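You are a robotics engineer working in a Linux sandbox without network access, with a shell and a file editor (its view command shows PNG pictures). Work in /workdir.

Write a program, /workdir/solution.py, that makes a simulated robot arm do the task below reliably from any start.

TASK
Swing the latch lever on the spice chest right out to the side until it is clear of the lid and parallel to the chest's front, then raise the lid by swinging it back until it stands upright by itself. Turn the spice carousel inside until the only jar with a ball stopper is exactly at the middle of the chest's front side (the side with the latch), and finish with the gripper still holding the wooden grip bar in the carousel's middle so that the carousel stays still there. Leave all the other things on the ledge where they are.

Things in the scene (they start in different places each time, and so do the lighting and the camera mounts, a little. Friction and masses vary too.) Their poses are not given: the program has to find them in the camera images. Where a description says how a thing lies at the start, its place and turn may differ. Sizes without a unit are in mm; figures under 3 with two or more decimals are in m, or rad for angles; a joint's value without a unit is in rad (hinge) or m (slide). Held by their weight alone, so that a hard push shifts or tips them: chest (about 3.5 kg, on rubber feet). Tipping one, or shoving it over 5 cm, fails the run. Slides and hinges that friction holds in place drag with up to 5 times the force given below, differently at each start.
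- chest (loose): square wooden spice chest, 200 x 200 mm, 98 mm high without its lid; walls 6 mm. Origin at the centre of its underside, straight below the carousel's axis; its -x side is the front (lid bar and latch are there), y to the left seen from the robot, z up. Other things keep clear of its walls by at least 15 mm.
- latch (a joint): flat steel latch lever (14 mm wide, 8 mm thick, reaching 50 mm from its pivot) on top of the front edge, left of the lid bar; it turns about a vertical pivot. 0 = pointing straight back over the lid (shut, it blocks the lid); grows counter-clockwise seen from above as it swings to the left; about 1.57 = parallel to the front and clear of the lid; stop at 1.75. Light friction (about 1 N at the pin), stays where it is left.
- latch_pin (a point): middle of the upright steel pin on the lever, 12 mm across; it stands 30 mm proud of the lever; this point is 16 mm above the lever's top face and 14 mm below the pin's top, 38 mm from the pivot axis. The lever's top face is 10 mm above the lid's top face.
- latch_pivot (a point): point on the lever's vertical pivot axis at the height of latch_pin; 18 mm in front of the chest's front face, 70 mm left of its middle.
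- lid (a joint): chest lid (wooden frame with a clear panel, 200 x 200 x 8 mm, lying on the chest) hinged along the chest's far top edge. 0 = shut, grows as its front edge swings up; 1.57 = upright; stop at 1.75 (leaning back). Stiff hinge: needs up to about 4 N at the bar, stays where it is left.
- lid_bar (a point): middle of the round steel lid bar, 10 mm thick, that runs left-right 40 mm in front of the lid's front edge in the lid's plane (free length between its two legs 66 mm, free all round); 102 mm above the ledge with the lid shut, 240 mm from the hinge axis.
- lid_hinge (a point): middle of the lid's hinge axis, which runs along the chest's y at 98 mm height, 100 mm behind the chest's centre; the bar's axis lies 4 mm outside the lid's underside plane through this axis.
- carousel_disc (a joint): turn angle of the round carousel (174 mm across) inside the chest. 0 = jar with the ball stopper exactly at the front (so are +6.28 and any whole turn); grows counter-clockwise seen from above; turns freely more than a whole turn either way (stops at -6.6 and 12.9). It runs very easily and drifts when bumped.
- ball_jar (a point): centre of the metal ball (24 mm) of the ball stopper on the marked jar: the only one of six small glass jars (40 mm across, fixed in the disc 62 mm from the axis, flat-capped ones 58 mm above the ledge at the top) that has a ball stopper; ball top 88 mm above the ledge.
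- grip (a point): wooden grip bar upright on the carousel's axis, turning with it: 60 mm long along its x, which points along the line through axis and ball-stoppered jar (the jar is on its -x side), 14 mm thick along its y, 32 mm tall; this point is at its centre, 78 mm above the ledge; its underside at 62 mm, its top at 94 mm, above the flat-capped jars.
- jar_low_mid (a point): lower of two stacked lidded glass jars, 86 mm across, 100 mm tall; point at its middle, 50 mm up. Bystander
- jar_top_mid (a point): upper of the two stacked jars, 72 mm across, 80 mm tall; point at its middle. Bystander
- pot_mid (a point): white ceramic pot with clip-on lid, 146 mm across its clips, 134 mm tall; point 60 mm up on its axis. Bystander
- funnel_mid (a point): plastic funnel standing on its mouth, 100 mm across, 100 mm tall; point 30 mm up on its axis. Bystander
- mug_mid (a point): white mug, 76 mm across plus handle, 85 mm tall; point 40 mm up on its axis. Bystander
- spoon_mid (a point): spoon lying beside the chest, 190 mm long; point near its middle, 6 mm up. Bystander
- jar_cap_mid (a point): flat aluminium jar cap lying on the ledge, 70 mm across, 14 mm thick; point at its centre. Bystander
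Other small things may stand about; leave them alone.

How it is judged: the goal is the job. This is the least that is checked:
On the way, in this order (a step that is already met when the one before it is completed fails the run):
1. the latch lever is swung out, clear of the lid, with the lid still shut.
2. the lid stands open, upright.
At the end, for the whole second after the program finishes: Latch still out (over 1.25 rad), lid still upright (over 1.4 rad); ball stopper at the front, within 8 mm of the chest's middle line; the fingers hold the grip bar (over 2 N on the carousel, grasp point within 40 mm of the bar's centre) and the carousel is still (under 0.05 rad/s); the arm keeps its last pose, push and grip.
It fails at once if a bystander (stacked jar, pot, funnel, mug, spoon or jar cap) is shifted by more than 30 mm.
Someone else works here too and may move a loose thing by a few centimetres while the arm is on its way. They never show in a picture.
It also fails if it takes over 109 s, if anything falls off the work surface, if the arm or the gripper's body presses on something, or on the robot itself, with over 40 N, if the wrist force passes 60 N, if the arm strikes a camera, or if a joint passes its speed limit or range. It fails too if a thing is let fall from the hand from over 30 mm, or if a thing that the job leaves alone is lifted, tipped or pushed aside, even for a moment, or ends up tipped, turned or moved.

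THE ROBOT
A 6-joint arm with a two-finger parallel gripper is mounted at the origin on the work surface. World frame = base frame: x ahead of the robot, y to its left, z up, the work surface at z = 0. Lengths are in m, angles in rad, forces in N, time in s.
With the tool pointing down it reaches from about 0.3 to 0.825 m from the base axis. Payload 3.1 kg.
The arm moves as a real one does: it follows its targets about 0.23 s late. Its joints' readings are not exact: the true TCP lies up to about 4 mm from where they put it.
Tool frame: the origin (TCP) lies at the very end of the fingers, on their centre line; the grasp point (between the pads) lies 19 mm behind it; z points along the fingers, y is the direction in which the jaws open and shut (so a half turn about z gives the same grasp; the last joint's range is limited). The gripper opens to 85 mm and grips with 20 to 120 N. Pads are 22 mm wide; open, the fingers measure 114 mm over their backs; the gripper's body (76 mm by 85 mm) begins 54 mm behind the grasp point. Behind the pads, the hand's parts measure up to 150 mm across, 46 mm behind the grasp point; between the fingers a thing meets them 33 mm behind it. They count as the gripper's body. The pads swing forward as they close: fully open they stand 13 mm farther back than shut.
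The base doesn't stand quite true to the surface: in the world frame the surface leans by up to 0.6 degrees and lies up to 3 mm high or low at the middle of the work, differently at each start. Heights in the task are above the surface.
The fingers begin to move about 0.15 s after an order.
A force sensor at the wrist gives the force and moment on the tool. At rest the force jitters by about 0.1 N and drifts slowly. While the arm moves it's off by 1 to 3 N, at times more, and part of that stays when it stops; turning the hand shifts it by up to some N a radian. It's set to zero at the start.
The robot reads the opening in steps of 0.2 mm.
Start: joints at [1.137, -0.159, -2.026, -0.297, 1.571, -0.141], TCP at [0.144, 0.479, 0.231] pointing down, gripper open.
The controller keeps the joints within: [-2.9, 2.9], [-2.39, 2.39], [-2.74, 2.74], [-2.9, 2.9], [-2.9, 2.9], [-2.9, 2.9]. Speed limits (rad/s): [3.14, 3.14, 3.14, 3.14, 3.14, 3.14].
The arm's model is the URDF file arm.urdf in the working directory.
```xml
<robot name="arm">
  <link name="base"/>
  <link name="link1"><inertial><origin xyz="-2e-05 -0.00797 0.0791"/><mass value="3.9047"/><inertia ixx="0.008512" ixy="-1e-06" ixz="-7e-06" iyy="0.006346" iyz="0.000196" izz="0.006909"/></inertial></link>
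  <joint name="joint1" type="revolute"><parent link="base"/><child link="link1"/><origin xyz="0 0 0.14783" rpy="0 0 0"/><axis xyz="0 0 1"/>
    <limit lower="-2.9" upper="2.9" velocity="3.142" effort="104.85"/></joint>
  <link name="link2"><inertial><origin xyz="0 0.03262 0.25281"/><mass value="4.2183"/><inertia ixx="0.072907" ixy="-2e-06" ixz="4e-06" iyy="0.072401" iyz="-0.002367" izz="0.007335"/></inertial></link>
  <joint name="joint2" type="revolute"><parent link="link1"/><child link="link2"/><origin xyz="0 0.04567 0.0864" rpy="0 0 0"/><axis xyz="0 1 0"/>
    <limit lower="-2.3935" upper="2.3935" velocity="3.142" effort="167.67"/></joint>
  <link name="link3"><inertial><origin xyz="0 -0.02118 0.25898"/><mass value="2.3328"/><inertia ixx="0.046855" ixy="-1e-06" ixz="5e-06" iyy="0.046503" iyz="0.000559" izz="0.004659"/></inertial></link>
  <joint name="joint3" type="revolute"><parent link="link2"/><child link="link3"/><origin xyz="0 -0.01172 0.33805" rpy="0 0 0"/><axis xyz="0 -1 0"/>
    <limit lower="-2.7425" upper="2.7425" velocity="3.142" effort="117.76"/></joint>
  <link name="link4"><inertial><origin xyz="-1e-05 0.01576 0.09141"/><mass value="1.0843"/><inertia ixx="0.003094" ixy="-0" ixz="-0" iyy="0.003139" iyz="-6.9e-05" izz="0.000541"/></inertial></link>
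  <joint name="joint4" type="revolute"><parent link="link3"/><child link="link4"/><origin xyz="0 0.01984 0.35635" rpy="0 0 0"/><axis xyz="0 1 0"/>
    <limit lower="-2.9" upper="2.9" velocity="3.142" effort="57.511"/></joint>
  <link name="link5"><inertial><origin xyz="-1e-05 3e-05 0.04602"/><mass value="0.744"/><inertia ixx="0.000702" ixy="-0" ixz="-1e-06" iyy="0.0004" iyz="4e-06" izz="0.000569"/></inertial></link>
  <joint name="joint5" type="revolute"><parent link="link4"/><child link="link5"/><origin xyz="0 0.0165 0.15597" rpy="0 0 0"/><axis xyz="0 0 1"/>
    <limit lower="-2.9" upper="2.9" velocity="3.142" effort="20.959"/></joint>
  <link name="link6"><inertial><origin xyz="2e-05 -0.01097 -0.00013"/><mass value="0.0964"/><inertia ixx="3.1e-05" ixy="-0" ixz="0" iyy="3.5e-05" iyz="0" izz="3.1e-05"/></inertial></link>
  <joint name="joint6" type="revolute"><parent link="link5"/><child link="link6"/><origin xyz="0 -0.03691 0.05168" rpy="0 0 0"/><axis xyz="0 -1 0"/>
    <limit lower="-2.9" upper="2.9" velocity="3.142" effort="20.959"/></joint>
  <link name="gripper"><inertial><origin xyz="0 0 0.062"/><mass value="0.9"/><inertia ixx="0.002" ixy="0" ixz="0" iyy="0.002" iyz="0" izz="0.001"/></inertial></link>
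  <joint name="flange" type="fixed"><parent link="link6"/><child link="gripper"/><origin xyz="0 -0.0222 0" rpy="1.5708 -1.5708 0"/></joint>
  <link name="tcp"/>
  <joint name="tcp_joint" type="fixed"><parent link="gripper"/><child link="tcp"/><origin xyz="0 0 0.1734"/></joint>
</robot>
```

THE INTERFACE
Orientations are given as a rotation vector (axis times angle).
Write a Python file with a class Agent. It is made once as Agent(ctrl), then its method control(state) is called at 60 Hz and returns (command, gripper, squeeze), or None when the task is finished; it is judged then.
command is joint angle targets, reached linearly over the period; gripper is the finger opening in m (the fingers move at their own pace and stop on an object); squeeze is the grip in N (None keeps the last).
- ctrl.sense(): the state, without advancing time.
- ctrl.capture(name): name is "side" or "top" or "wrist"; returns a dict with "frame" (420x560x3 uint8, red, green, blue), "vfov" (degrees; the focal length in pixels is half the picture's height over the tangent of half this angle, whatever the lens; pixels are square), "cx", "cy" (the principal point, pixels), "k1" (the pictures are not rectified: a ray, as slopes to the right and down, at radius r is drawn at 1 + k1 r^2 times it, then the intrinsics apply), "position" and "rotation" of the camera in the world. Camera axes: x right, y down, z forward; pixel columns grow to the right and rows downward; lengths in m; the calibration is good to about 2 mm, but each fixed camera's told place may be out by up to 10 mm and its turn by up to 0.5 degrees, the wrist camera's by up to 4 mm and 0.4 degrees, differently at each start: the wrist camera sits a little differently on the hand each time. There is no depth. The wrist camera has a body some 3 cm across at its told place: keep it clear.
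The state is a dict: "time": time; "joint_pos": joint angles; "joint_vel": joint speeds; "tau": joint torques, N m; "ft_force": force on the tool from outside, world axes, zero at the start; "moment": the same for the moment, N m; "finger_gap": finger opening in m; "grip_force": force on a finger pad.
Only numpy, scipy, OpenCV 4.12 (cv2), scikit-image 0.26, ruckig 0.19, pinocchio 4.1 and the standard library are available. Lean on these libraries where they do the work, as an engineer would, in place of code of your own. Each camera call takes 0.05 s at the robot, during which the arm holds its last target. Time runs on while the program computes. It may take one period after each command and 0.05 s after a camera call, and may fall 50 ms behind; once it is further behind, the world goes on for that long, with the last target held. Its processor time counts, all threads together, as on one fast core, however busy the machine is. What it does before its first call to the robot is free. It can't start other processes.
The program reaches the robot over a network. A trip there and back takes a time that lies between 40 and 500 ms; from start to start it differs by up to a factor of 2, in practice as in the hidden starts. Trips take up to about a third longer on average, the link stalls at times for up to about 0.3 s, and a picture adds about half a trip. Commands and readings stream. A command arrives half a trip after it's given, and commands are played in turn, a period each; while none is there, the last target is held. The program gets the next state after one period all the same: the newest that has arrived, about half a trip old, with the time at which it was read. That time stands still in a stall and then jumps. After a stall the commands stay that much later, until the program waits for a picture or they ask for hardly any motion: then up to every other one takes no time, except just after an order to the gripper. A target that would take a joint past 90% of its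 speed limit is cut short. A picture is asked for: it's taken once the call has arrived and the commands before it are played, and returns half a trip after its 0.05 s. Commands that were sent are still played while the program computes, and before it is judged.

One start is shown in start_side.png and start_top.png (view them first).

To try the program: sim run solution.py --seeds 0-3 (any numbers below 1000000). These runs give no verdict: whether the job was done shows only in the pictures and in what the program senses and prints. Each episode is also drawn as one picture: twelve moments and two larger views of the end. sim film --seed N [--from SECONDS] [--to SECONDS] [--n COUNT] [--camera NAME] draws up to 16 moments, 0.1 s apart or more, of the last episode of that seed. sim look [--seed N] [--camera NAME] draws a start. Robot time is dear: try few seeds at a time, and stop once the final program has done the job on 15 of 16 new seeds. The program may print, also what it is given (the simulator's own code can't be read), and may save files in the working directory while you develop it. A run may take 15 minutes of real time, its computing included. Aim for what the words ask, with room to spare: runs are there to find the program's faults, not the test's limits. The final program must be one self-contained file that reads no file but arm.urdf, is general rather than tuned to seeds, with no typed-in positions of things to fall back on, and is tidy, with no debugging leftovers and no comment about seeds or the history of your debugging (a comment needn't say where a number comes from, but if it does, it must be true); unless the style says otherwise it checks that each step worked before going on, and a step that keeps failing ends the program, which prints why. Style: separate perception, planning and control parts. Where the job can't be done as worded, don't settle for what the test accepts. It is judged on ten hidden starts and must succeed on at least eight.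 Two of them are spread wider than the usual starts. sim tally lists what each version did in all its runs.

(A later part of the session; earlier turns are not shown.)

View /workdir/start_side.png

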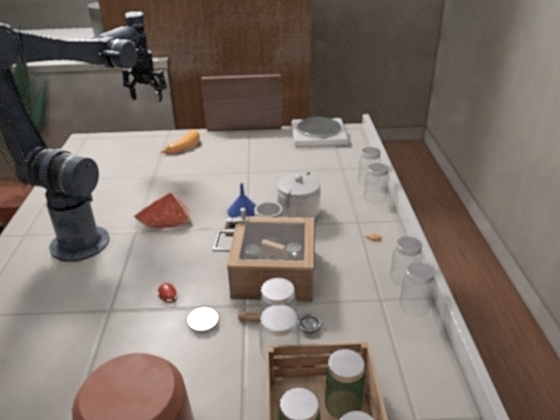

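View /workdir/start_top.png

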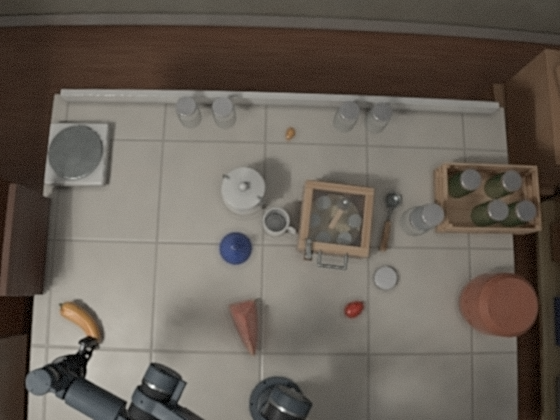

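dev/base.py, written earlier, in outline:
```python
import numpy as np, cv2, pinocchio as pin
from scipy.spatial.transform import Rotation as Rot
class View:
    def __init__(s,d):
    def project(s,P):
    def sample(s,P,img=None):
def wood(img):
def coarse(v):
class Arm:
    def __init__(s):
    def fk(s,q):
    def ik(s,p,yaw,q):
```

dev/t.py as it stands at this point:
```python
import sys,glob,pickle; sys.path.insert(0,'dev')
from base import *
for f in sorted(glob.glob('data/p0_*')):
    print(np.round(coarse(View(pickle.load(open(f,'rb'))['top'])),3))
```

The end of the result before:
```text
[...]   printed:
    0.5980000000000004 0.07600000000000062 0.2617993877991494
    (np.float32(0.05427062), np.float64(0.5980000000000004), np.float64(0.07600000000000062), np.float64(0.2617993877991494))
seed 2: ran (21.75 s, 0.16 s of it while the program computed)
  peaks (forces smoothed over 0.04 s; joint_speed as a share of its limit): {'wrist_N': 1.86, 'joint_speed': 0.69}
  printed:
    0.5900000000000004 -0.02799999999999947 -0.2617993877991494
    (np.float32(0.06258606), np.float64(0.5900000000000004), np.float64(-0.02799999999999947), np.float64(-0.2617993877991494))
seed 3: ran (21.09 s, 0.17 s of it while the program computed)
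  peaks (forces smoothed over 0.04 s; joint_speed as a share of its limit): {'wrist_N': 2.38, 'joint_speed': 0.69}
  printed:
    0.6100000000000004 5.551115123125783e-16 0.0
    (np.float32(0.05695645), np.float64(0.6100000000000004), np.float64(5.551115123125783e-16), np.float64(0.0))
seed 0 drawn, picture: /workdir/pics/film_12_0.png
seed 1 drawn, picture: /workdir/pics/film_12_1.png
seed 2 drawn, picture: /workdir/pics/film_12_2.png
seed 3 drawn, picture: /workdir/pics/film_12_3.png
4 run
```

```bash
cd /workdir; cat > dev/t.py <<'E'
import sys,glob,pickle; sys.path.insert(0,'dev')
from base import *
import matplotlib
E
python3 dev/t.py; cat > dev/t.py <<'E'
import sys,glob,pickle; sys.path.insert(0,'dev')
from base import *
np.set_printoptions(precision=1,suppress=True,linewidth=150)
arm=Arm();rows=[]
for f in sorted(glob.glob('data/p1_*')):
    sh,log=pickle.load(open(f,'rb'))
    w=[s for s in sh if s['name']=='wrist']
    for s in w: print((s['st']['joint_pos']-s['qc'])*1e3,(arm.fk(s['st']['joint_pos'])[0]-arm.fk(s['qc'])[0])*1e3,s['st']['ft_force'])
    rows.append([s['frame'][...,::-1] for s in w[:5]])
cv2.imwrite('pics/m.png',np.vstack([np.hstack(r[:3]) for r in rows]))
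cv2.imwrite('pics/m2.png',np.vstack([np.hstack(r[3:]) for r in rows]))
E
python3 dev/t.py
```

View /workdir/pics/m.png

View /workdir/pics/m2.png

```text
[ 0.1 -0.   0.   0.  -0.1 -0. ] [-0.  0.  0.] [-0.8 -0.8 -0.8]
[ 0.  -0.  -0.  -0.  -0.   0.1] [-0.  0.  0.] [-0.  -0.1 -0.8]
[ 0.   0.   0.1 -0.  -0.1 -0.1] [0.  0.  0.1] [ 0.1 -1.  -0.9]
[-0.  -0.   0.1  0.   0.   0. ] [ 0.  -0.   0.1] [ 0.1 -1.1 -1. ]
[-0.   0.1  0.  -0.2  0.   0.2] [ 0.1 -0.   0. ] [ 0.4 -0.2 -0.5]
[-0.1  0.  -0.  -0.   0.2 -0. ] [ 0. -0. -0.] [ 0.6 -0.3 -0.9]
[ 0.1 -0.  -0.   0.  -0.1  0. ] [-0.  0. -0.] [-3.2  3.2 -0.4]
[-0.   0.   0.   0.  -0.   0.1] [ 0. -0.  0.] [0.9 1.2 0.3]
[ 0.   0.1  0.2  0.   0.  -0.1] [0. 0. 0.] [-1.6 -0.2  0. ]
[ 1.6 -0.   0.  -0.  -0.   0. ] [-0.2  0.8  0. ] [-1.9 -0.2  0.5]
[-0.   0.1 -0.  -0.3 -0.   0.2] [ 0. -0.  0.] [ 0.6  1.1 -0.2]
[-0.1  0.1 -0.  -0.   0.1  0. ] [ 0. -0. -0.] [0.9 0.8 0.1]
[ 0.1 -0.  -0.  -0.  -0.1 -0. ] [-0.  0. -0.] [-0.8 -6.1 -0.2]
[-0.   0.   0.1  1.5  0.   0. ] [-0.3 -0.  -0.2] [-0.3  0.5  0.1]
[ 0.  -0.   0.  -0.3 -0.  -0.2] [0.1 0.  0.1] [ 2.4 -3.2  0.1]
[ 0.5 -0.  -0.  -0.   0.6  0. ] [-0.1  0.4  0. ] [ 2.5 -3.2  0. ]
[-0.   0.1  0.  -0.3  0.   0.1] [0.1 0.  0. ] [-0.6  0.4  0.1]
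[-0.1  0.  -0.   0.1  0.1 -0. ] [-0. -0. -0.] [-0.4  0.2 -0.1]
[ 0.1  0.  -0.   0.  -0.1 -0. ] [-0.  0. -0.] [-1.3  0.5  0.4]
[ 0.  -0.   0.1  1.1  0.   0.1] [-0.2  0.1 -0.1] [ 0.1 -0.2 -0.1]
[ 0.  -0.   0.  -0.3 -0.1 -0.2] [ 0.1 -0.   0.1] [-0.8 -0.7  0. ]
[ 2.  -0.   0.1  0.   0.6 -0. ] [-0.1  1.2  0. ] [-1.2 -0.4  0.2]
[ 0.   0.1 -0.  -0.3 -0.1  0.1] [ 0. -0.  0.] [0.1 0.  0.2]
[-0.1  0.  -0.  -0.   0.2 -0. ] [-0.  0. -0.] [ 0.1  0.1 -0.1]
Traceback (most recent call last):
  File "/workdir/dev/t.py", line 3, in <module>
    import matplotlib
ModuleNotFoundError: No module named 'matplotlib'
```

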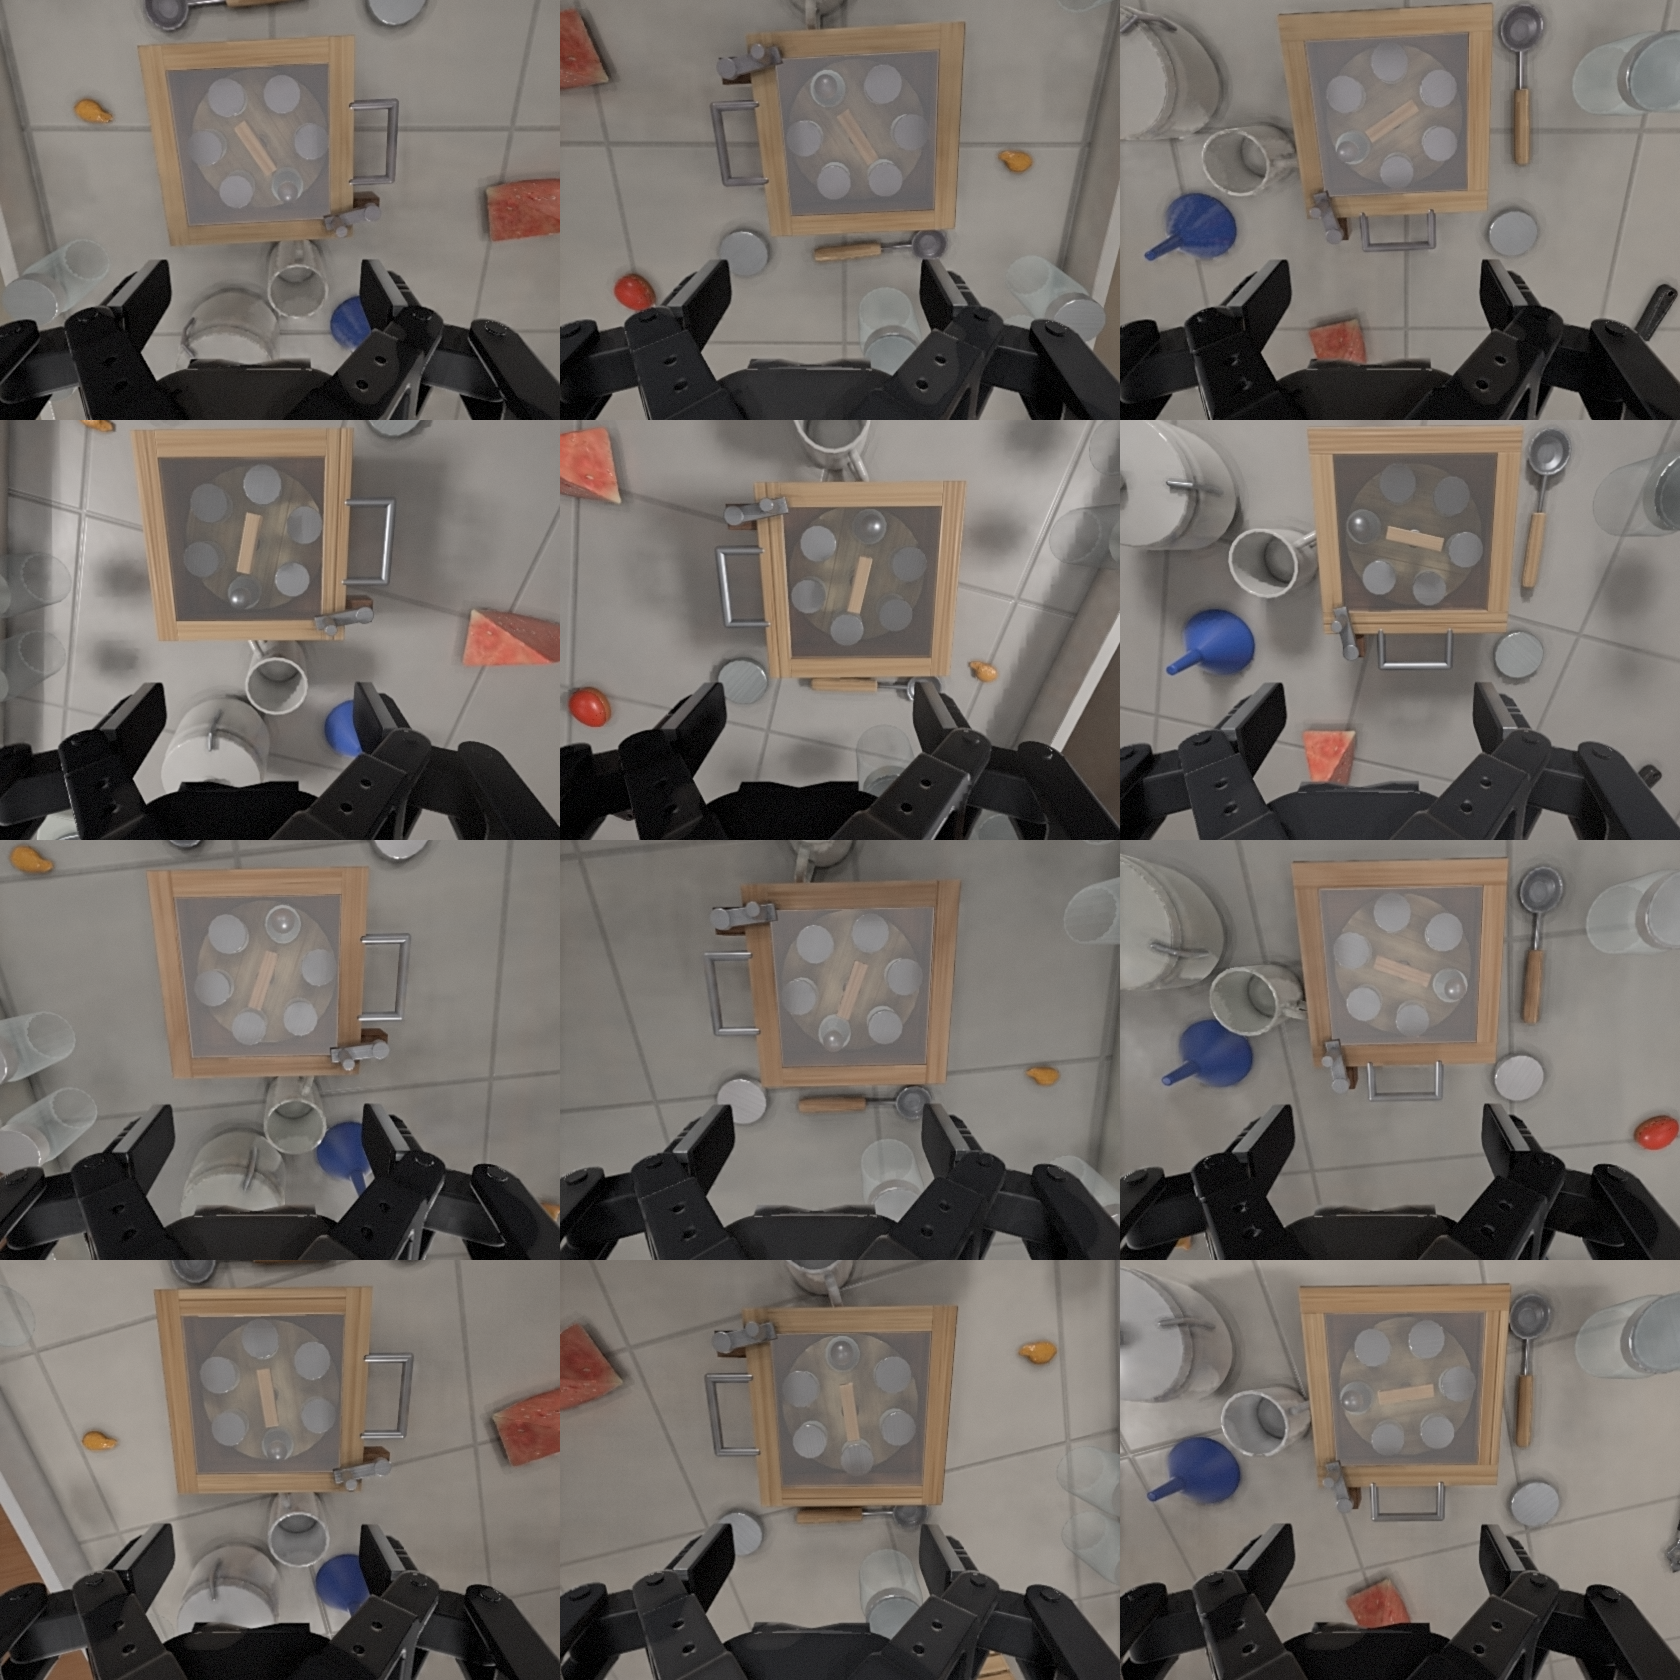

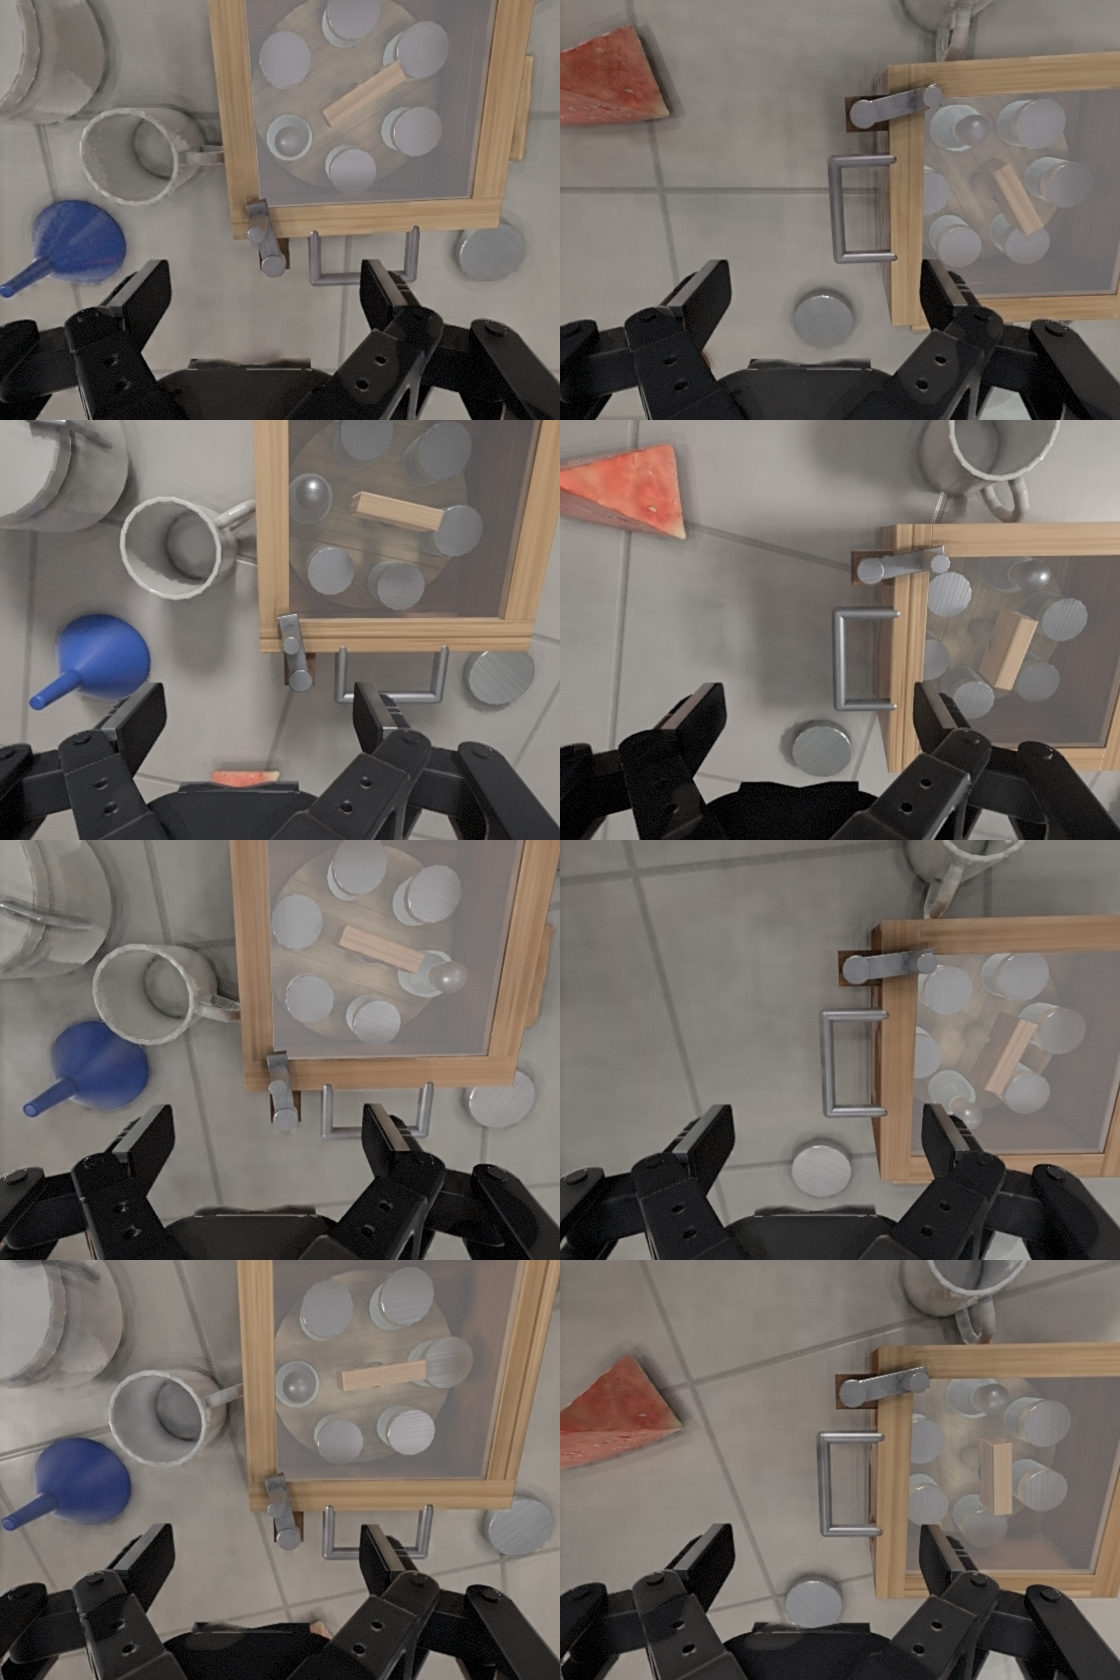

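```bash
cd /workdir; cat > dev/t.py <<'E'
import sys,glob,pickle; sys.path.insert(0,'dev')
from base import *
rows=[]
for f in sorted(glob.glob('data/p1_*'))[:3]:
    sh,log=pickle.load(open(f,'rb'))
    _,x,y,a=coarse(View(sh[0]))
    g=np.arange(0.15,-0.17,-0.0006);h=np.arange(0.14,-0.14,-0.0006)
    X,Y=np.meshgrid(g,h,indexing='ij')
    P=np.stack([X,Y,0*X+.106],-1)@Rz(a).T+[x,y,0]
    r=[View(s).sample(P)[...,::-1] for s in sh[1:5]]
    r[1]=cv2.cvtColor(np.clip(wood(r[1][...,::-1])*1000+50,0,255).astype(np.uint8),cv2.COLOR_GRAY2BGR)
    rows.append(np.hstack(r))
cv2.imwrite('pics/m.png',np.vstack(rows))
rows=[]
for f in sorted(glob.glob('data/p1_*')):
    sh,log=pickle.load(open(f,'rb'))
    rows.append(np.hstack([cv2.resize(sh[4]['frame'][170:290,210:350,::-1],None,fx=3.5,fy=3.5,interpolation=cv2.INTER_CUBIC),cv2.resize(sh[5]['frame'][60:180,260:400,::-1],None,fx=3.5,fy=3.5,interpolation=cv2.INTER_CUBIC)]))
cv2.imwrite('pics/m2.png',np.hstack([np.vstack(rows[:2]),np.vstack(rows[2:])]))
E
python3 dev/t.py
```

View /workdir/pics/m.png

View /workdir/pics/m2.png

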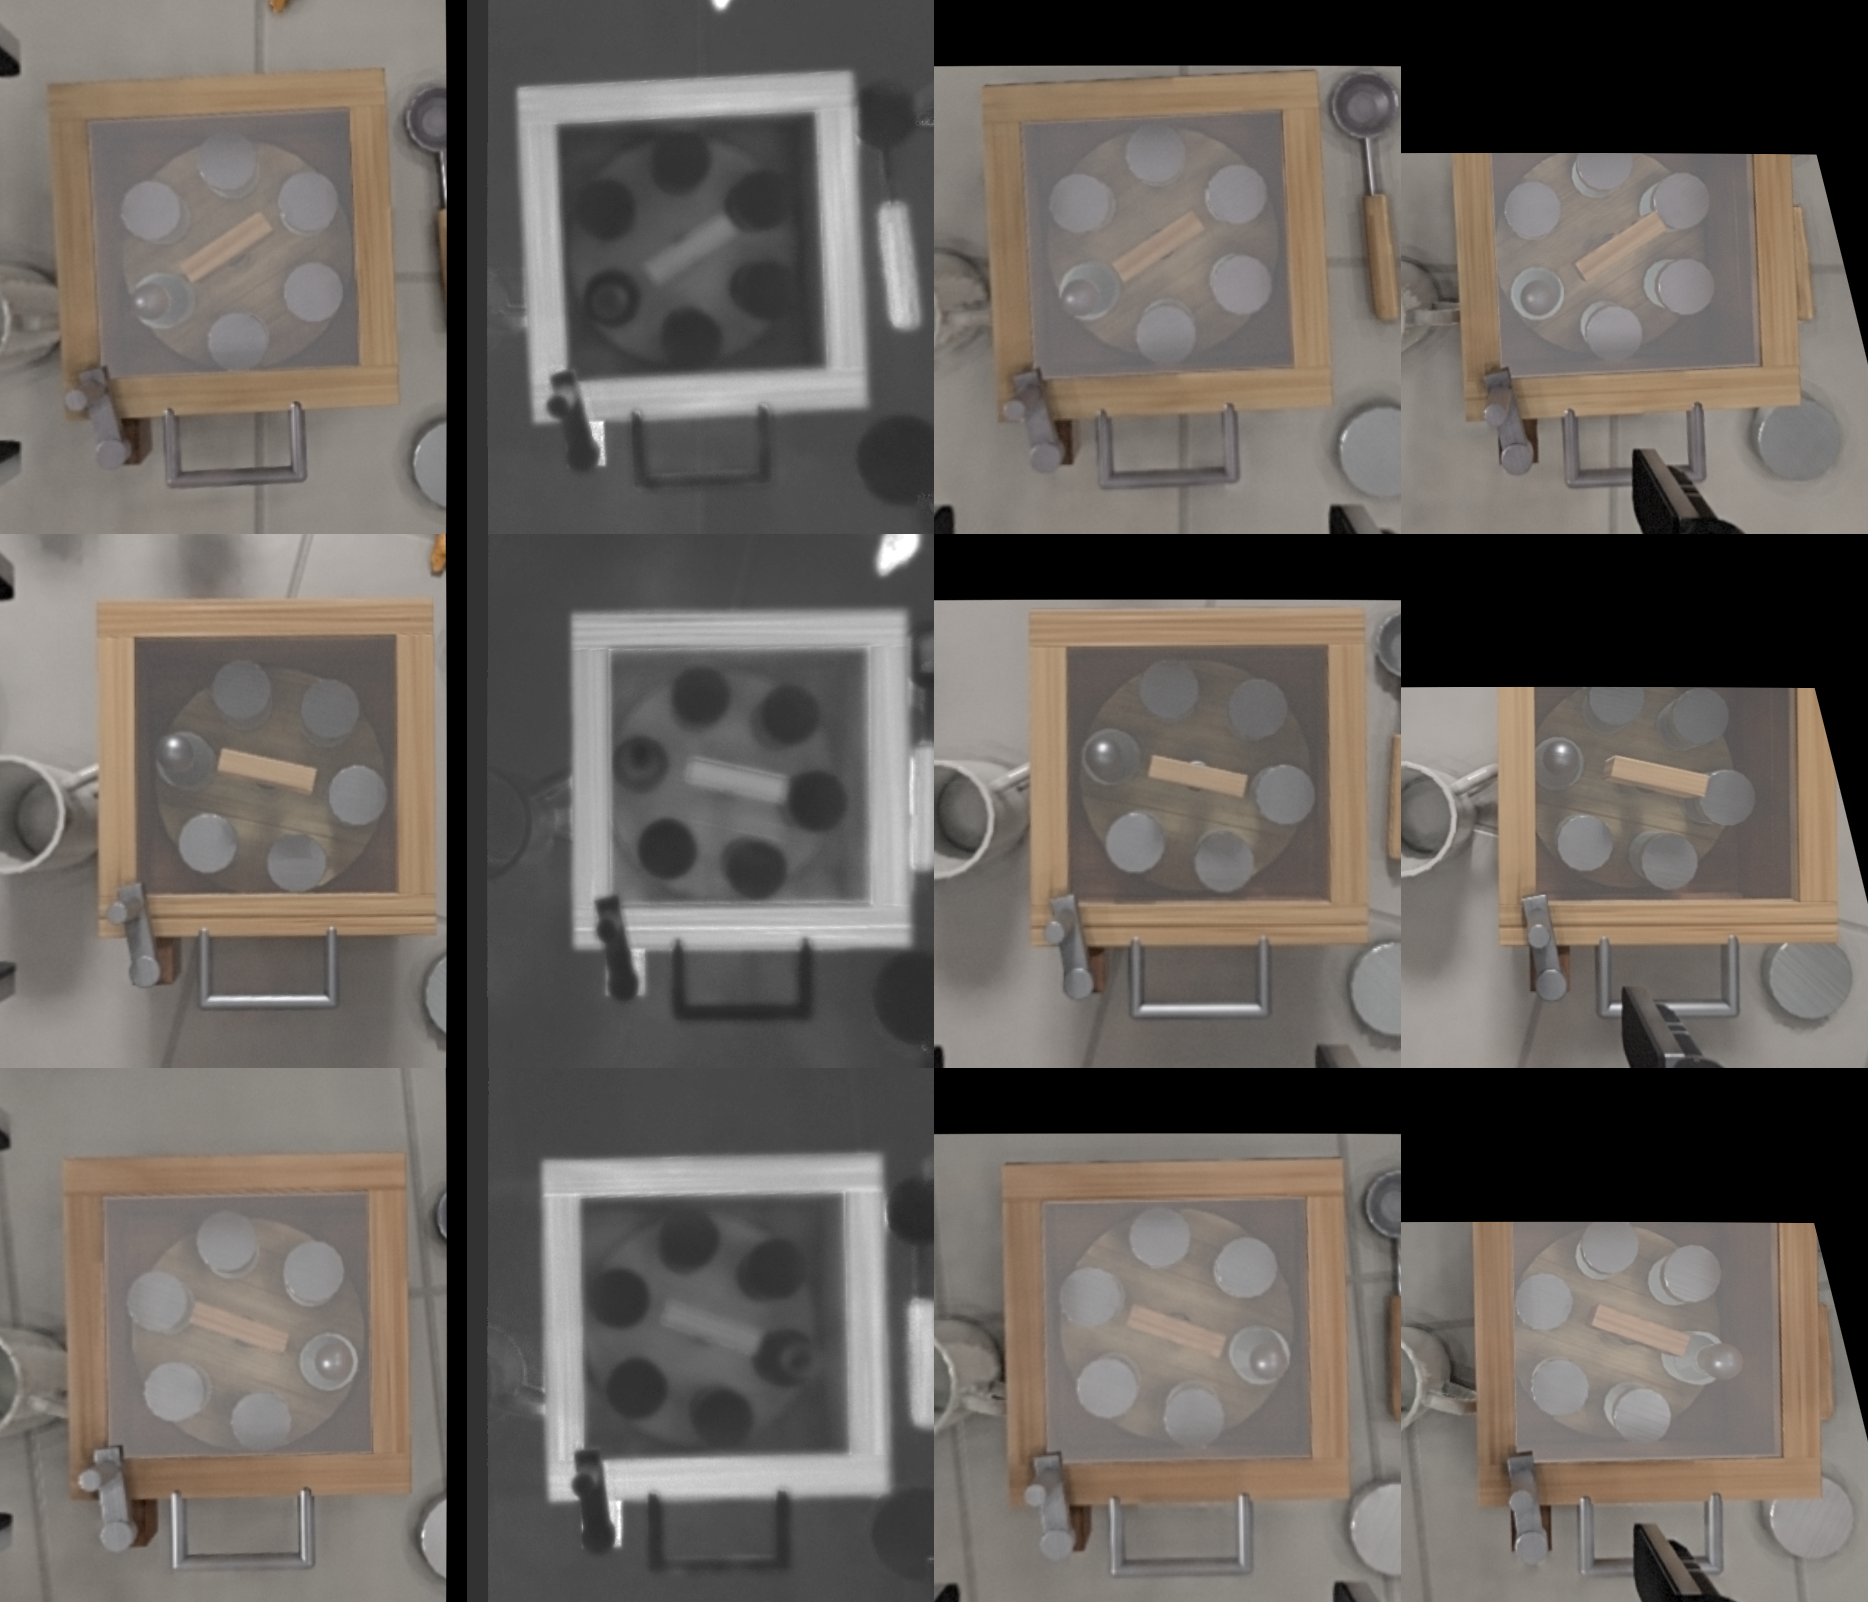

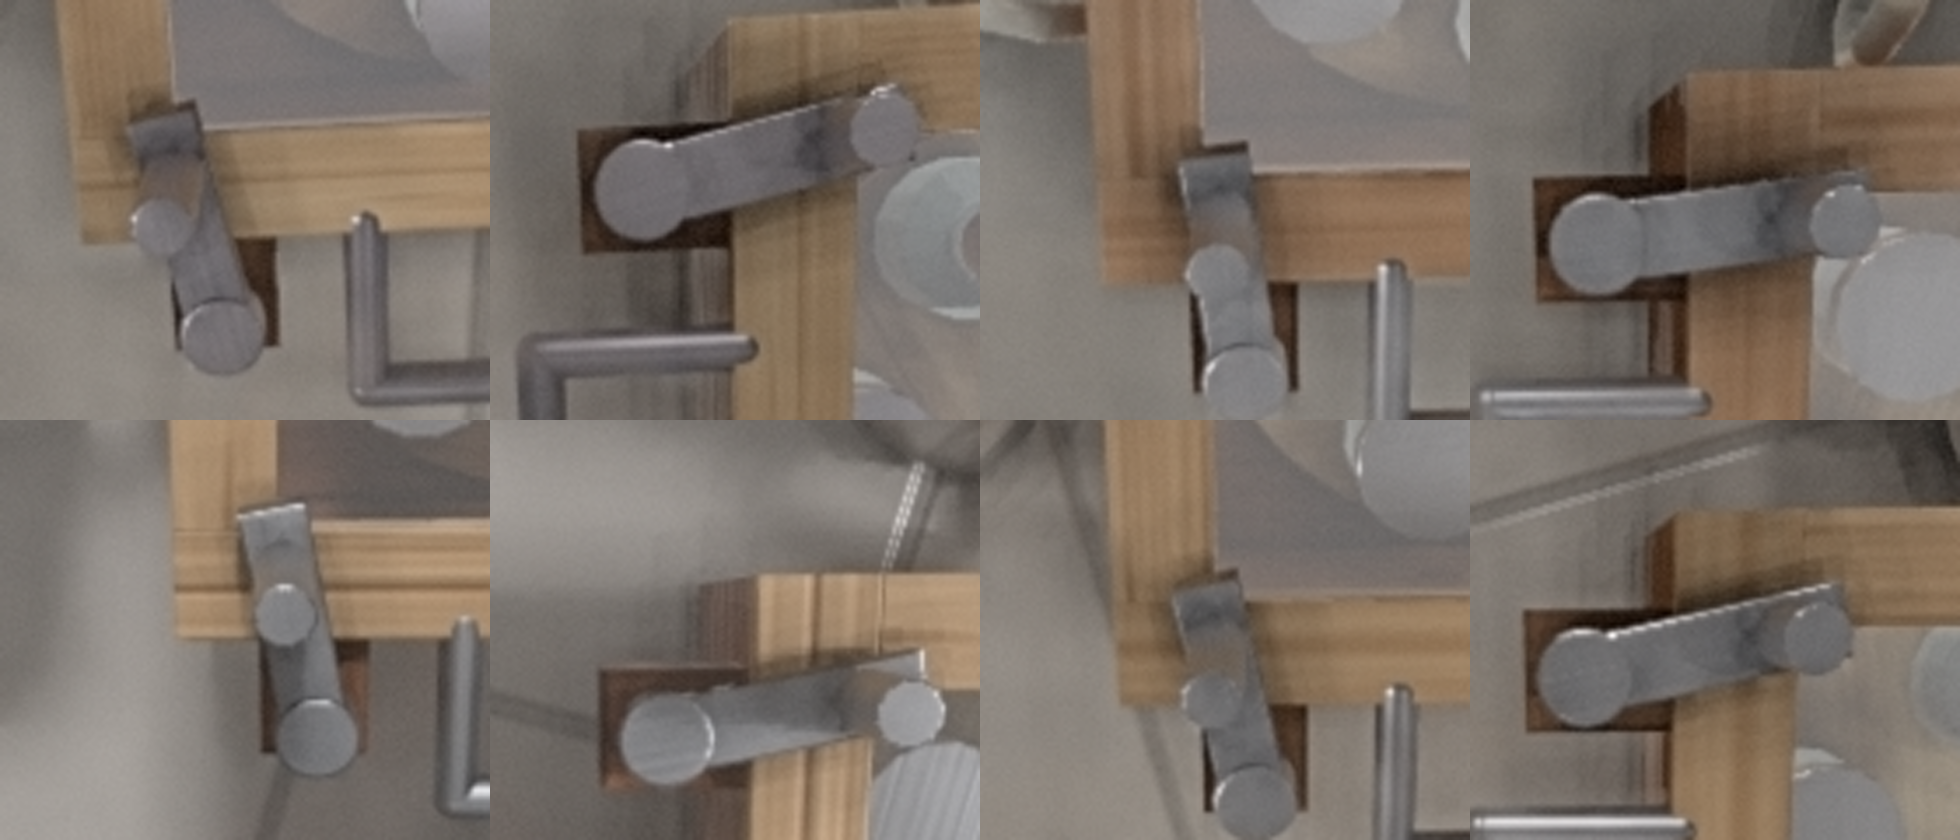

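```bash
cd /workdir; cat > dev/p_head.py <<'E'
"""Unlatch the spice chest, raise its lid and turn the ball-stoppered jar to the front.

Parts, in order: the chest's model, perception, planning, control, and the task that joins them.
Lengths are in m, angles in rad, forces in N, times in s.
"""
from dataclasses import dataclass, field, replace

import cv2
import numpy as np
import pinocchio as pin
from scipy.ndimage import gaussian_filter1d
from scipy.optimize import least_squares
from scipy.spatial.transform import Rotation


class StepFailed(Exception):
    """A step did not work; the message says why."""


def wrap(angle):
    return (angle + np.pi) % (2 * np.pi) - np.pi


def turn(rotation_vector):
    return pin.exp3(np.array(rotation_vector, dtype=float))


def heading(angle):
    """Horizontal unit vector(s) at the given angle(s) from the x axis."""
    return np.stack([np.cos(angle), np.sin(angle), np.zeros_like(angle)], axis=-1)


# ======================================================================================
# Model of the chest, in its own frame: x towards the hinge, y to the left, z up
# ======================================================================================

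UP = np.array([0.0, 0.0, 1.0])
HALF_SIDE = 0.100
HALF_PANEL = 0.078
RIM_HEIGHT = 0.098
LID_HEIGHT = 0.106
HINGE = np.array([HALF_SIDE, 0.0, RIM_HEIGHT])
LID_BAR_REACH = 0.240
LID_BAR_OFFSET = 0.004
LID_BAR_THICKNESS = 0.010
LATCH_PIVOT = np.array([-0.118, 0.070, 0.0])
LEVER_LENGTH, LEVER_WIDTH, LEVER_HEIGHT = 0.050, 0.014, 0.116
PIN_REACH, PIN_THICKNESS, PIN_HEIGHT = 0.038, 0.012, 0.146
GRIP_LENGTH, GRIP_THICKNESS, GRIP_HEIGHT = 0.060, 0.014, 0.094
JAR_REACH, JAR_RADIUS, CAP_HEIGHT = 0.062, 0.020, 0.058
BALL_RADIUS, BALL_HEIGHT = 0.012, 0.076


@dataclass(frozen=True)
class Chest:
    """The chest's pose in the world; lean is its small tilt about the world's x and y."""
    position: np.ndarray
    yaw: float
    lean: np.ndarray = field(default_factory=lambda: np.zeros(2))

    @property
    def rotation(self):
        return turn([*self.lean, 0.0]) @ turn(self.yaw * UP)

    def to_world(self, points):
        return np.asarray(points) @ self.rotation.T + self.position

    def to_local(self, points):
        return (np.asarray(points) - self.position) @ self.rotation

    def shifted(self, dx, dy, dyaw):
        return replace(self, position=self.to_world([dx, dy, 0.0]), yaw=self.yaw + dyaw)

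    def distance_to(self, other):
        """The most that a point of the chest's outline differs between the two poses."""
        return (np.linalg.norm(self.position - other.position)
                + np.sqrt(2) * HALF_SIDE * abs(self.yaw - other.yaw))


def lid_point(angle, reach, side=0.0, offset=0.0):
    """Point of the lid: reach from the hinge, side to the left, offset outside its underside."""
    return HINGE + np.stack(np.broadcast_arrays(
        -reach * np.cos(angle) + offset * np.sin(angle), side,
        reach * np.sin(angle) + offset * np.cos(angle)), axis=-1)


E
cat > dev/p_perc.py <<'E'
# ======================================================================================
# Perception
# ======================================================================================

class View:
    """One picture with its camera. mount is a correction (shift, turn) in the camera's axes."""

    FINGER_SLOPE = 0.14  # in a wrist picture the hand hides rays that slope down more than this

    def __init__(self, shot, on_wrist, mount=np.zeros(6)):
        self.rgb = shot["frame"].astype(np.float32)
        self.warmth = self.rgb[..., 0] - self.rgb[..., 2]
        self.woodiness = self.warmth / (self.rgb.sum(axis=-1) + 30)
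        self.focal = self.rgb.shape[0] / 2 / np.tan(np.radians(shot["vfov"]) / 2)
        self.centre = np.array([shot["cx"], shot["cy"]])
        self.k1 = shot["k1"]
        self.told_position = np.array(shot["position"])
        self.told_rotation = Rotation.from_rotvec(np.array(shot["rotation"])).as_matrix()
        self.max_slope = self.FINGER_SLOPE if on_wrist else 1.0
        self.mount = mount

    def pose(self, mount=None):
        mount = self.mount if mount is None else mount
        return (self.told_position + self.told_rotation @ mount[:3],
                self.told_rotation @ turn(mount[3:]))

    def rays(self, points):
        """World points as rays (slope right, slope down, 1) in the camera's axes."""
        position, rotation = self.pose()
        local = (points - position) @ rotation
        return local / np.maximum(local[..., 2:], 1e-3)

    def sample(self, image, points):
        """The image's values at an array (rows, columns, 3) of world points; NaN where unseen."""
        slopes = self.rays(points)[..., :2]
        radius2 = (slopes ** 2).sum(axis=-1, keepdims=True)
        pixels = (slopes * (1 + self.k1 * radius2) * self.focal + self.centre).astype(np.float32)
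        pixels[(slopes[..., 1] > self.max_slope) | (radius2[..., 0] > 1.5)] = -10
        return cv2.remap(image, pixels[..., 0], pixels[..., 1], cv2.INTER_LINEAR,
                         borderMode=cv2.BORDER_CONSTANT, borderValue=(np.nan,) * 3)


def search_chest(view, around, half_range, yaw_range, lid_open=False):
    """Match the chest's square of wood over a region; returns the pose and the match's contrast."""
    cell, margin = 0.004, 42
    count = int(half_range / cell) + margin
    axis = np.arange(-count, count + 1) * cell
    x, y = np.meshgrid(axis, axis, indexing="ij")
    wood = view.sample(view.woodiness, around.to_world(np.stack([x, y, 0 * x + LID_HEIGHT], -1)))
    wood = np.nan_to_num(np.clip(wood - np.percentile(view.woodiness[::4, ::4], 35), 0, 0.1))
    window = slice(count - margin, count + margin + 1)
    x, y = x[window, window], y[window, window]
    best = (-np.inf, around)
    for yaw in np.arange(-yaw_range, yaw_range + 1e-6, 0.05):
        along, across = x * np.cos(yaw) + y * np.sin(yaw), y * np.cos(yaw) - x * np.sin(yaw)
        ring = np.maximum(abs(along), abs(across))
        bands = ([(0.084, 0.100, 1.0), (0.104, 0.120, -1.0)] if lid_open else
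                 [(0.082, 0.100, 1.0), (0.104, 0.120, -0.6), (0.060, 0.076, -0.4)])
        kernel = np.zeros(ring.shape, np.float32)
        for inner, outer, weight in bands:
            band = (ring > inner) & (ring < outer)
            if lid_open:
                band &= along < 0.08
            kernel += weight * band / band.sum()
        scores = cv2.matchTemplate(wood.astype(np.float32), kernel, cv2.TM_CCORR)
        i, j = np.unravel_index(scores.argmax(), scores.shape)
        if scores[i, j] > best[0]:
            best = (scores[i, j], around.shifted(axis[i + margin], axis[j + margin], yaw))
    return best[1], float(best[0])


@dataclass
class Outline:
    """Points seen on the straight edges of the chest's wood, each with the edge it lies on."""
    view: View
    rays: np.ndarray
    normals: np.ndarray
    distances: np.ndarray
    heights: np.ndarray

    def errors(self, chest, mount=None):
        """How far each point lies from its edge, were the chest and the camera's mount so."""
        position, rotation = self.view.pose(mount)
        origin = chest.to_local(position)
        directions = self.rays @ rotation.T @ chest.rotation
        points = origin + directions * ((self.heights - origin[2]) / directions[:, 2])[:, None]
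        return (points * self.normals).sum(axis=1) - self.distances


def trace_outline(view, chest, reach, lid_open=False):
    """Find the wood's edges within reach of where this pose of the chest puts them."""
    step = 0.0004
    across = np.arange(-reach - 0.003, reach + 0.003, step)
    camera = chest.to_local(view.pose()[0])
    found = []
    for side in range(1 if lid_open else 0, 4):
        normal, tangent = heading(side * np.pi / 2), heading((side + 1) * np.pi / 2)
        edges = [] if lid_open else [(HALF_PANEL, LID_HEIGHT - 0.001, 1.0)]
        if camera @ normal < HALF_SIDE:  # from outside, the wall below blends into this edge
            edges.append((HALF_SIDE, RIM_HEIGHT if lid_open else LID_HEIGHT, -1.0))
        for distance, height, sign in edges:
            along = np.arange(0.008 - distance, distance - 0.008, 0.003)
            line = along[:, None] * tangent + distance * normal + height * UP
            strip = view.sample(view.warmth, chest.to_world(line[:, None] + across[:, None] * normal))
            rise = sign * gaussian_filter1d(strip, 2.0, axis=1, order=1, mode="nearest")
            rise = rise[:, 5:-5]
            rows = np.flatnonzero(np.isfinite(rise).all(axis=1))
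            peaks = rise[rows].argmax(axis=1)
            good = (peaks > 0) & (peaks < rise.shape[1] - 1) & (rise[rows, peaks] > 1.0)
            rows, peaks = rows[good], peaks[good]
            before, at, after = (rise[rows, peaks + k] for k in (-1, 0, 1))
            offsets = across[peaks + 5] + step * 0.5 * (after - before) / (2 * at - before - after + 1e-9)
            rays = view.rays(chest.to_world(line[rows] + offsets[:, None] * normal))
            found.append(np.column_stack([rays, np.tile([*normal, distance, height], (len(rows), 1))]))
    found = np.vstack(found) if found else np.zeros((0, 8))
    return Outline(view, found[:, :3], found[:, 3:6], found[:, 6], found[:, 7])


EDGE_NOISE = 0.0005
EDGE_TOLERANCE = 0.0015


def track_chest(view, guess, lid_open=False):
    """The chest's place and turn in one wrist picture, near a guess whose height and lean are kept."""
    chest, _ = search_chest(view, guess, 0.07, 0.3, lid_open)
    for reach in (0.009, 0.004):
        outline = trace_outline(view, chest, reach, lid_open)
        if len(outline.rays) < 50:
            raise StepFailed("the chest's outline is not in the wrist picture")
        start = chest
        fit = least_squares(lambda p: outline.errors(start.shifted(*p)) / EDGE_NOISE, np.zeros(3),
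                            x_scale=[1e-3, 1e-3, 1e-2], loss="soft_l1")
        chest = start.shifted(*fit.x)
    return chest, outline


def calibrate(views, guess):
    """Fit the chest's whole pose and the camera's mount to pictures taken at different hand turns."""
    tracked = [track_chest(view, guess) for view in views]
    outlines = [outline for _, outline in tracked]
    start = tracked[-1][0]
    # Expected size of each unknown: the chest's shift, yaw and lean, the mount's shift and turn.
    spread = np.array([0.05, 0.05, 0.004, 0.2, 0.008, 0.008] + [0.0025] * 3 + [0.004] * 3)

    def unpack(scaled):
        p = scaled * spread
        return Chest(start.position + p[:3], start.yaw + p[3], p[4:6]), p[6:]

    def residuals(scaled):
        errors = np.concatenate([outline.errors(*unpack(scaled)) for outline in outlines])
        robust = np.sign(errors) * np.sqrt(np.log1p((errors / (2 * EDGE_NOISE)) ** 2))
        return np.concatenate([0.5 * robust, scaled])

    chest, mount = unpack(least_squares(residuals, np.zeros(12), max_nfev=40).x)
    agreement = min(np.mean(abs(o.errors(chest, mount)) < EDGE_TOLERANCE) for o in outlines)
    return chest, mount, agreement


E
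cat > dev/t.py <<'E'
import sys,glob,pickle,time
exec(open('dev/p_head.py').read()+open('dev/p_perc.py').read())
np.set_printoptions(precision=2,suppress=True,linewidth=150)
for f in sorted(glob.glob('data/p1_*')):
    sh,log=pickle.load(open(f,'rb'))
    t=time.process_time()
    c,s=search_chest(View(sh[0],False),Chest(np.array([0.55,0,0]),0.),0.45,0.75)
    print(c.position,c.yaw,s,time.process_time()-t)
    vs=[View(s,True) for s in sh[1:4]]
    c,m,ag=calibrate(vs,c); print(c.position*1e3,c.yaw,c.lean*1e3,m*1e3,ag,time.process_time()-t)
    for s in sh[1:6]:
        v=View(s,True,m); c2,o=track_chest(v,c); e=o.errors(c)*1e3
        key=np.round(np.c_[o.normals[:,:2],o.distances],3)
        print('  ',(c2.position-c.position)*1e3,round((c2.yaw-c.yaw)*1e3,1),len(e),np.array([np.median(e[(key==k).all(1)]) for k in np.unique(key,axis=0)]),np.mean(abs(e)<1.5).round(2))
E
python3 dev/t.py
```

```text
[0.61 0.   0.  ] 0.05000000000000071 0.05598168820142746 0.04887003600000006
[612.99   5.35   1.84] 0.04789705127784878 [ 0.01 -4.31] [ 0.38 -0.03  0.74  0.75  1.26  0.34] 0.8808411214953271 0.19651882099999995
   [0.11 0.01 0.  ] -0.4 415 [-1.69  0.49 -0.1   0.13 -0.24  0.42 -0.13  0.15] 0.89
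   [0.02 0.04 0.  ] -0.4 428 [-1.9   0.25 -0.35  0.11 -0.21  0.21 -0.27 -0.03] 0.88
   [ 0.04 -0.06  0.  ] 0.1 399 [-1.76  0.26 -0.2   0.28 -0.39  0.23 -0.27 -0.04] 0.88
   [1.49 0.01 0.01] -2.5 260 [-2.41 -0.38 -0.1   0.06 -0.26  0.23] 0.8
   [2.47 0.68 0.01] 0.0 118 [-2.48  0.43  0.65] 0.7
[0.6  0.08 0.  ] 0.2500000000000009 0.05433875322341919 0.04610945600000016
[609.37  56.67   2.03] 0.26851010438038747 [-3.95  7.41] [ 2.37 -2.08  0.22 -0.32  2.79  0.69] 0.8583106267029973 0.18361898100000018
   [ 0.18  0.11 -0.  ] -0.5 420 [-2.31  0.31 -0.28  0.17  0.01  0.14  0.07  0.14] 0.88
   [-0.    0.11 -0.  ] 0.1 368 [-2.67  0.42 -0.68 -0.05 -0.06 -0.02 -0.1 ] 0.86
   [ 0.12 -0.09 -0.  ] -0.1 368 [-3.23  0.42 -0.1   0.32 -0.17 -0.04 -0.11] 0.86
   [ 1.65  0.5  -0.01] 0.2 255 [-4.03 -0.38  0.17  0.39  0.19  0.25] 0.8
   [ 2.39  1.23 -0.02] -1.0 112 [-2.64  0.52  0.61] 0.77
[0.57 0.13 0.  ] -0.09999999999999942 0.06166253983974457 0.04151047200000013
[568.12 127.38   5.09] -0.0857025544087133 [2.09 2.06] [-0.23 -2.25  1.4   1.66  1.47  0.52] 0.8813559322033898 0.18257319100000036
   [ 0.08  0.06 -0.  ] -0.3 427 [-1.54  0.48 -0.19  0.21 -0.22  0.49 -0.02  0.06] 0.92
   [-0.02  0.06  0.  ] -0.3 375 [-1.82  0.25 -0.16  0.38 -0.15  0.14 -0.15 -0.24] 0.87
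   [ 0.06 -0.08 -0.  ] 0.3 425 [-1.62  0.14 -0.07  0.33 -0.39  0.4  -0.15 -0.08] 0.9
   [ 2.12 -0.2  -0.  ] 0.6 201 [-2.07 -0.05 -0.16 -0.3   0.11] 0.78
   [ 2.89  0.43 -0.01] -0.7 116 [-2.87  0.58  0.81] 0.73
[ 0.59 -0.03  0.  ] -0.24999999999999956 0.06167220324277878 0.043226803000000036
[580.23 -33.15   0.83] -0.2495508363262603 [1.73 0.82] [-0.73 -2.6  -0.43  0.61 -1.17 -0.19] 0.8594594594594595 0.17882593700000005
   [ 0.11  0.02 -0.  ] 0.2 424 [-2.04  0.35 -0.32  0.38  0.1   0.23  0.01 -0.01] 0.88
   [0.02 0.05 0.  ] -0.4 365 [-2.13  0.31 -0.38 -0.13 -0.04 -0.19 -0.12] 0.86
   [ 0.05 -0.08 -0.  ] 0.3 425 [-2.26  0.23 -0.22  0.47 -0.05  0.13 -0.12 -0.04] 0.88
   [ 2.14 -0.23 -0.  ] 1.7 232 [-2.09 -0.15  0.08  0.44  0.51] 0.8
   [ 2.01 -0.55 -0.  ] 0.0 122 [-2.06 -0.07 -0.04] 0.75
```

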